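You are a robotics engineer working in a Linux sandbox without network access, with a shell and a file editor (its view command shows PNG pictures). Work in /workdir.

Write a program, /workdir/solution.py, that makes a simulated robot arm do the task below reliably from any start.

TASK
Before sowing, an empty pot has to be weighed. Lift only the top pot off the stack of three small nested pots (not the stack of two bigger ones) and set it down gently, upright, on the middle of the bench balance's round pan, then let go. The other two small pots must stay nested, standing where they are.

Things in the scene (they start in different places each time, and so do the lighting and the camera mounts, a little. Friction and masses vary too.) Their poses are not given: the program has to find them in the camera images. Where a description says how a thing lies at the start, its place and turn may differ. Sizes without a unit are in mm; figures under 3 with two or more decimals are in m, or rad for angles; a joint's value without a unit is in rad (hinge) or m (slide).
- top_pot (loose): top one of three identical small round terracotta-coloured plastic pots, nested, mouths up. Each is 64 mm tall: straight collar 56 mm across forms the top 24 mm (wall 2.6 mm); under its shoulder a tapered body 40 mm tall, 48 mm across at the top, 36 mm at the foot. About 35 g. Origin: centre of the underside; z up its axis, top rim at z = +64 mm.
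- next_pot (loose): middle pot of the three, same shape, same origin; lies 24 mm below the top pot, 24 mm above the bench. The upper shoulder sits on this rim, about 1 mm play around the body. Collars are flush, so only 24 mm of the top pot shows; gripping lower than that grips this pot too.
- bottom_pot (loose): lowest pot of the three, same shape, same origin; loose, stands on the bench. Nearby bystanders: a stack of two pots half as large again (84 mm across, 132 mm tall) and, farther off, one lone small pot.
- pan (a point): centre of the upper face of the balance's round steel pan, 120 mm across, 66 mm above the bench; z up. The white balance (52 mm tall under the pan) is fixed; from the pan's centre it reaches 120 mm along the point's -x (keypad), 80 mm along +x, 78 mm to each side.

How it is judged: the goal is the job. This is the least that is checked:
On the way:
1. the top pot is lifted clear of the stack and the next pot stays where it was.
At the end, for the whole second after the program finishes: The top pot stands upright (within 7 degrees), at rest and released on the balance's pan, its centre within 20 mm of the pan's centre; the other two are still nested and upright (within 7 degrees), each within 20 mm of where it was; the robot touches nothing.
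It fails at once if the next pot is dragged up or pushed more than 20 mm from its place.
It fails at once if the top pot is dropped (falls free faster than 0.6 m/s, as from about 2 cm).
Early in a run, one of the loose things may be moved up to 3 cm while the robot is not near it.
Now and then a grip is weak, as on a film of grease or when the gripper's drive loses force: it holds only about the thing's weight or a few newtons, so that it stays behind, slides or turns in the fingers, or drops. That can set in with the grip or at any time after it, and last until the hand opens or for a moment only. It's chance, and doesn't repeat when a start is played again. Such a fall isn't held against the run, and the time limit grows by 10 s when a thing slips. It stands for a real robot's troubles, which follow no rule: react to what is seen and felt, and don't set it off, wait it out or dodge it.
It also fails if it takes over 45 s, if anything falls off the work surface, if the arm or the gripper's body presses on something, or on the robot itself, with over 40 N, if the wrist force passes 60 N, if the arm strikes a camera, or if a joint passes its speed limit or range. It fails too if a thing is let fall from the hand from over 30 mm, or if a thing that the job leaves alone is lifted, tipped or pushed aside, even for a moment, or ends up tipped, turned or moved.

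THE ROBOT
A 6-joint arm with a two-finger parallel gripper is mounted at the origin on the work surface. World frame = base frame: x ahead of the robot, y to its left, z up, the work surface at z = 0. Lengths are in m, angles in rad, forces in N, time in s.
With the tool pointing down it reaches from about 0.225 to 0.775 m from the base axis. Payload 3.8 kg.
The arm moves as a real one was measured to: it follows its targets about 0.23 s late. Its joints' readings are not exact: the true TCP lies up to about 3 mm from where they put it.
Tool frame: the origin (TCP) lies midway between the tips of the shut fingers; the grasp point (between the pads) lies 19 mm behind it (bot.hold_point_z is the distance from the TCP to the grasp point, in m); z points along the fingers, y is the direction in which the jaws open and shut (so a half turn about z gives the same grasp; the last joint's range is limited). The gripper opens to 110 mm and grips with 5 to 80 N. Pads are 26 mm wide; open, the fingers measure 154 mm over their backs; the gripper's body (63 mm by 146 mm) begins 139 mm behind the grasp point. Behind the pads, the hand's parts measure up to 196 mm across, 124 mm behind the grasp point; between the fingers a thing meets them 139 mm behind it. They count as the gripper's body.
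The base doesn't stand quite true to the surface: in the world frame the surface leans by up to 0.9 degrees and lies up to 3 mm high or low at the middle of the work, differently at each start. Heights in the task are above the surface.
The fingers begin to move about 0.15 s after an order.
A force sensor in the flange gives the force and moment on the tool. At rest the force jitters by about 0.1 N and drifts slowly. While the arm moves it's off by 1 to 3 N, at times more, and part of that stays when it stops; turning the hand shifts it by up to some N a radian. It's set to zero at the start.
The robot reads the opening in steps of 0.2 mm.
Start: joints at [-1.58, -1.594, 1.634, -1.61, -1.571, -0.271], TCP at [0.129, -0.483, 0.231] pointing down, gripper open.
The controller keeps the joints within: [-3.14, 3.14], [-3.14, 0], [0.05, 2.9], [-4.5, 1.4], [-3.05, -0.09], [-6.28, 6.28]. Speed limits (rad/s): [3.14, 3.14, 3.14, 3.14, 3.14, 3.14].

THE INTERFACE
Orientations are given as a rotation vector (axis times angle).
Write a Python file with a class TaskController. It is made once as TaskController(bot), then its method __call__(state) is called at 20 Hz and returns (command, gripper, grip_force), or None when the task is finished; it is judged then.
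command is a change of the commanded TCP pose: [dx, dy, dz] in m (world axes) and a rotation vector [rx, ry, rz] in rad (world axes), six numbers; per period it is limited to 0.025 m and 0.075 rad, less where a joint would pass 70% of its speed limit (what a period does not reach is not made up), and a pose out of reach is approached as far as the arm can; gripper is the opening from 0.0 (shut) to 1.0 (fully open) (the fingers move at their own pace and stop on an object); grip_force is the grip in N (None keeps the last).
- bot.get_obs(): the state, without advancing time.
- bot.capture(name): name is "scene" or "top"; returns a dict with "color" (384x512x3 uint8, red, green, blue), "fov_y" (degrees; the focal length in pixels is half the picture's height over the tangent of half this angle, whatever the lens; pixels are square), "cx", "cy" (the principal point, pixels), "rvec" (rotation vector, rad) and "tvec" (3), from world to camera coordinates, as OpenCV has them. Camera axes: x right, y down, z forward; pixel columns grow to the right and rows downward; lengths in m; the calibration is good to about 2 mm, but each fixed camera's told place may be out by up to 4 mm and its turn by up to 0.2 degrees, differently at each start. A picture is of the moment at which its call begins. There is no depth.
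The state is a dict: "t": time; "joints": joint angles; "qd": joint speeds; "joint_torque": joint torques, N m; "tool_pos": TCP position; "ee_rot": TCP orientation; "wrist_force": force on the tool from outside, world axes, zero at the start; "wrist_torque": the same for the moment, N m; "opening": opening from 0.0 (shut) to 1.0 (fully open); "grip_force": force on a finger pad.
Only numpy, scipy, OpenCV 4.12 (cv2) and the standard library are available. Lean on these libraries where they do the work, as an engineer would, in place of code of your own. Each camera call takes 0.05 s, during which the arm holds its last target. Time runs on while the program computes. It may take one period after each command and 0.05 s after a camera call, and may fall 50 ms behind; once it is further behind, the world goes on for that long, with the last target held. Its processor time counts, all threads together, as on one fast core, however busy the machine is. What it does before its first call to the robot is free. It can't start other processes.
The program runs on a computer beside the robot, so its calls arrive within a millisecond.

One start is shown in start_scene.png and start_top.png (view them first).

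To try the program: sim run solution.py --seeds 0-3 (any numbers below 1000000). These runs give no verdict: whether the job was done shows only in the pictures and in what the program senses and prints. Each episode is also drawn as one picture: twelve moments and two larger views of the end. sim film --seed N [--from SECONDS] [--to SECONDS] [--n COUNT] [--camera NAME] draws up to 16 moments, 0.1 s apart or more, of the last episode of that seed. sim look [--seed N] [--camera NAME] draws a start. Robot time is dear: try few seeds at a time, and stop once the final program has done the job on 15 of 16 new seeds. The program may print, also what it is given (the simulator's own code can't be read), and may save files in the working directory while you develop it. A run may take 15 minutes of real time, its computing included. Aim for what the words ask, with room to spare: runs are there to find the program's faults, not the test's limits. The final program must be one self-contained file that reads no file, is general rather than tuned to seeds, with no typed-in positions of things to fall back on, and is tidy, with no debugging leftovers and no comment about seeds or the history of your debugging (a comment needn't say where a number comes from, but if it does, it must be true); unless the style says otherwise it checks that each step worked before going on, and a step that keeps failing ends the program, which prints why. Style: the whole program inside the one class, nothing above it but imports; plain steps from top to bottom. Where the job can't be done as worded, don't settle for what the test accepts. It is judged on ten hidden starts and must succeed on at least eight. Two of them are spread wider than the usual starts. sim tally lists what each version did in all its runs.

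View /workdir/start_scene.png

View /workdir/start_top.png

```bash
cd /workdir; ls -la; sim --help; sim run --help; sim look --help; sim film --help; python3 -V; nproc
```

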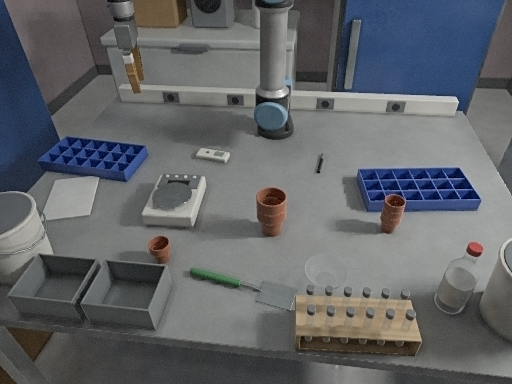

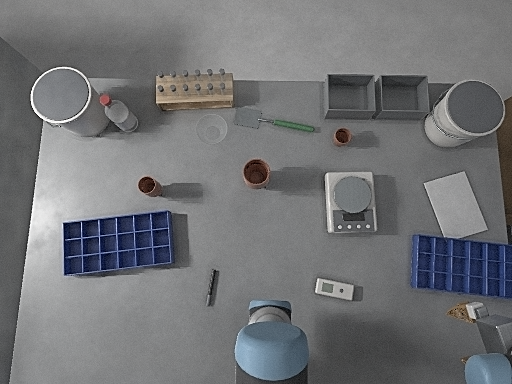

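```text
total 576
drwxr-xr-x  3 agent agent   4096 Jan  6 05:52 .
drwxr-xr-x 23 root  root    4096 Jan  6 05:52 ..
drwxr-xr-x  2 agent agent   4096 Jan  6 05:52 pics
-rw-r--r--  1 agent agent 280504 Jan  1  1970 start_scene.png
-rw-r--r--  1 agent agent 293243 Jan  1  1970 start_top.png
usage: sim [-h] {run,look,film,tally} ...

positional arguments:
  {run,look,film,tally}

options:
  -h, --help            show this help message and exit
usage: sim run [-h] [--seeds SEEDS] [--film] program

positional arguments:
  program

options:
  -h, --help     show this help message and exit
  --seeds SEEDS
  --film
usage: sim look [-h] [--seed SEED] [--camera CAMERA]

options:
  -h, --help       show this help message and exit
  --seed SEED
  --camera CAMERA
usage: sim film [-h] [--seed SEED] [--from START] [--to STOP] [--n N]
                [--camera CAMERA]

options:
  -h, --help       show this help message and exit
  --seed SEED
  --from START
  --to STOP
  --n N
  --camera CAMERA
Python 3.13.15
4
```

```bash
cd /workdir; for s in 1 2 3; do sim look --seed $s; done; ls -la pics; python3 -c "import cv2,scipy,numpy;print(cv2.__version__,scipy.__version__,numpy.__version__)"; python3 -c "import matplotlib"
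```

```text
picture: /workdir/pics/look_1.png
picture: /workdir/pics/look_2.png
picture: /workdir/pics/look_3.png
total 820
drwxr-xr-x 2 agent agent   4096 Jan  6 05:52 .
drwxr-xr-x 3 agent agent   4096 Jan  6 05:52 ..
-rw-r--r-- 1 agent agent 270008 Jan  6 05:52 look_1.png
-rw-r--r-- 1 agent agent 277971 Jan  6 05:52 look_2.png
-rw-r--r-- 1 agent agent 280167 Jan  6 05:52 look_3.png
4.12.0 1.16.1 2.3.5
Traceback (most recent call last):
  File "<string>", line 1, in <module>
    import matplotlib
ModuleNotFoundError: No module named 'matplotlib'
```

```bash
cd /workdir; mkdir -p data; cat > grab.py <<'E'
import numpy as np, pickle, os, time
class TaskController:
    def __init__(s,bot):
        s.bot=bot
    def __call__(s,st):
        d={n:[s.bot.capture(n) for _ in range(2)] for n in("scene","top")}
        d['st']=st
        k=len(os.listdir('/workdir/data'))
        pickle.dump(d,open(f'/workdir/data/g{k}.pkl','wb'))
        print(k,st,s.bot.hold_point_z,[a for a in dir(s.bot) if a[0]!='_'])
        for n in("scene","top"): print({a:b for a,b in d[n][0].items() if a!='color'})
        return None
E
sim run grab.py --seeds 0-3; ls data pics
```

View /workdir/pics/look_1.png

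```text
seed 0: ran (1.5 s)
  peaks (forces smoothed over 0.04 s; joint_speed as a share of its limit): {'wrist_N': 0.02, 'joint_speed': 0.0}
  printed:
    3 {'t': 0.0, 'joints': array([-1.580304, -1.594296,  1.6338  , -1.610304, -1.5708  , -0.271308]), 'qd': array([ 2.06381461e-03, -9.00608533e-04, -2.54744568e-03, -1.68345762e-03,
           -2.30766850e-03,  1.60678709e-05]), 'joint_torque': array([-1.20309005e-01, -2.32159553e+01, -2.45984804e+01, -2.84115018e+00,
            1.51095395e-02,  1.42793544e-03]), 'tool_pos': array([ 0.12941283, -0.48296121,  0.23110148]), 'ee_rot': array([-1.91247882e+00, -2.49239335e+00,  8.07950760e-06]), 'wrist_force': array([0., 0., 0.]), 'wrist_torque': array([-4.46164073e-05, -6.27767104e-04,  3.79742850e-04]), 'grip_force': 0.0, 'opening': 1.0005067873303168} 0.0189 ['PlanningError', 'capture', 'get_obs', 'hold_point_z']
    {'fov_y': 53.137709466321, 'cx': 258.5462275942288, 'cy': 192.68753394875918, 'rvec': array([ 1.63053503,  1.8591748 , -0.79541691]), 'tvec': array([ 0.04828881, -0.30331583,  1.56796541])}
    {'fov_y': 55.967915274298804, 'cx': 263.531220752597, 'cy': 189.49564908650163, 'rvec': array([ 2.11816687, -2.1318815 ,  0.18452843]), 'tvec': array([0.00276227, 0.53260839, 1.1172581 ])}
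seed 1: ran (1.5 s)
  peaks (forces smoothed over 0.04 s; joint_speed as a share of its limit): {'wrist_N': 0.02, 'joint_speed': 0.0}
  printed:
    2 {'t': 0.0, 'joints': array([-1.580304, -1.594296,  1.6338  , -1.610304, -1.5708  , -0.271296]), 'qd': array([-0.00015182,  0.00088497, -0.00285241, -0.00042417,  0.00352066,
            0.00287307]), 'joint_torque': array([ 3.20267368e-01, -2.36175894e+01, -2.45633463e+01, -2.81618085e+00,
            5.06487560e-02,  3.15920518e-03]), 'tool_pos': array([ 0.12941283, -0.48296121,  0.23110148]), 'ee_rot': array([-1.91249377e+00, -2.49238187e+00,  8.07951446e-06]), 'wrist_force': array([0., 0., 0.]), 'wrist_torque': array([0.00727618, 0.00485051, 0.00274174]), 'grip_force': 0.0, 'opening': 1.0005067873303168} 0.0189 ['PlanningError', 'capture', 'get_obs', 'hold_point_z']
    {'fov_y': 53.137709466321, 'cx': 258.5462275942288, 'cy': 192.68753394875918, 'rvec': array([ 1.6430607 ,  1.80173968, -0.8122629 ]), 'tvec': array([ 0.0205691 , -0.29743629,  1.55240601])}
    {'fov_y': 55.967915274298804, 'cx': 263.531220752597, 'cy': 189.49564908650163, 'rvec': array([ 2.10812913, -2.1509943 ,  0.18663294]), 'tvec': array([0.02300485, 0.53153485, 1.14148471])}
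seed 2: ran (1.5 s)
  peaks (forces smoothed over 0.04 s; joint_speed as a share of its limit): {'wrist_N': 0.03, 'joint_speed': 0.0}
  printed:
    0 {'t': 0.0, 'joints': array([-1.580292, -1.594296,  1.6338  , -1.610304, -1.5708  , -0.271296]), 'qd': array([-0.00116471, -0.00143101,  0.00190492,  0.00118887,  0.00173388,
           -0.00235002]), 'joint_torque': array([-2.24202547e-01, -2.31332065e+01, -2.46057895e+01, -2.84679873e+00,
            7.45405942e-03, -2.48603409e-03]), 'tool_pos': array([ 0.12941862, -0.48295965,  0.23110148]), 'ee_rot': array([-1.91247882e+00, -2.49239335e+00,  8.07952131e-06]), 'wrist_force': array([0., 0., 0.]), 'wrist_torque': array([-0.0001117 ,  0.00105707,  0.00079713]), 'grip_force': 0.0, 'opening': 1.0005067873303168} 0.0189 ['PlanningError', 'capture', 'get_obs', 'hold_point_z']
    {'fov_y': 53.137709466321, 'cx': 258.5462275942288, 'cy': 192.68753394875918, 'rvec': array([ 1.64096069,  1.85571668, -0.8215121 ]), 'tvec': array([ 0.06758587, -0.31646457,  1.57318011])}
    {'fov_y': 55.967915274298804, 'cx': 263.531220752597, 'cy': 189.49564908650163, 'rvec': array([ 2.14929891, -2.11452235,  0.21502853]), 'tvec': array([-0.00811749,  0.53429873,  1.1376679 ])}
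seed 3: ran (1.5 s)
  peaks (forces smoothed over 0.04 s; joint_speed as a share of its limit): {'wrist_N': 0.02, 'joint_speed': 0.0}
  printed:
    1 {'t': 0.0, 'joints': array([-1.580304, -1.594296,  1.6338  , -1.610304, -1.570788, -0.271296]), 'qd': array([-1.16398935e-03,  2.01837525e-03,  1.16059448e-03,  2.81972738e-04,
            9.24094896e-05, -2.28379033e-03]), 'joint_torque': array([-4.17149493e-01, -2.33928960e+01, -2.45837477e+01, -2.82687967e+00,
           -2.28321891e-02, -5.34306760e-04]), 'tool_pos': array([ 0.12941692, -0.48296124,  0.23110148]), 'ee_rot': array([1.91248882e+00, 2.49237542e+00, 3.25274276e-06]), 'wrist_force': array([0., 0., 0.]), 'wrist_torque': array([-0.00572813,  0.00089718,  0.0043667 ]), 'grip_force': 0.0, 'opening': 1.0005067873303168} 0.0189 ['PlanningError', 'capture', 'get_obs', 'hold_point_z']
    {'fov_y': 53.137709466321, 'cx': 258.5462275942288, 'cy': 192.68753394875918, 'rvec': array([ 1.65316361,  1.85724691, -0.80188138]), 'tvec': array([ 0.06099078, -0.32329119,  1.5659633 ])}
    {'fov_y': 55.967915274298804, 'cx': 263.531220752597, 'cy': 189.49564908650163, 'rvec': array([ 2.15116972, -2.103834  ,  0.16423873]), 'tvec': array([0.01568072, 0.51296079, 1.14364448])}
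4 run
data:
g0.pkl
g1.pkl
g2.pkl
g3.pkl

pics:
look_1.png
look_2.png
look_3.png
```

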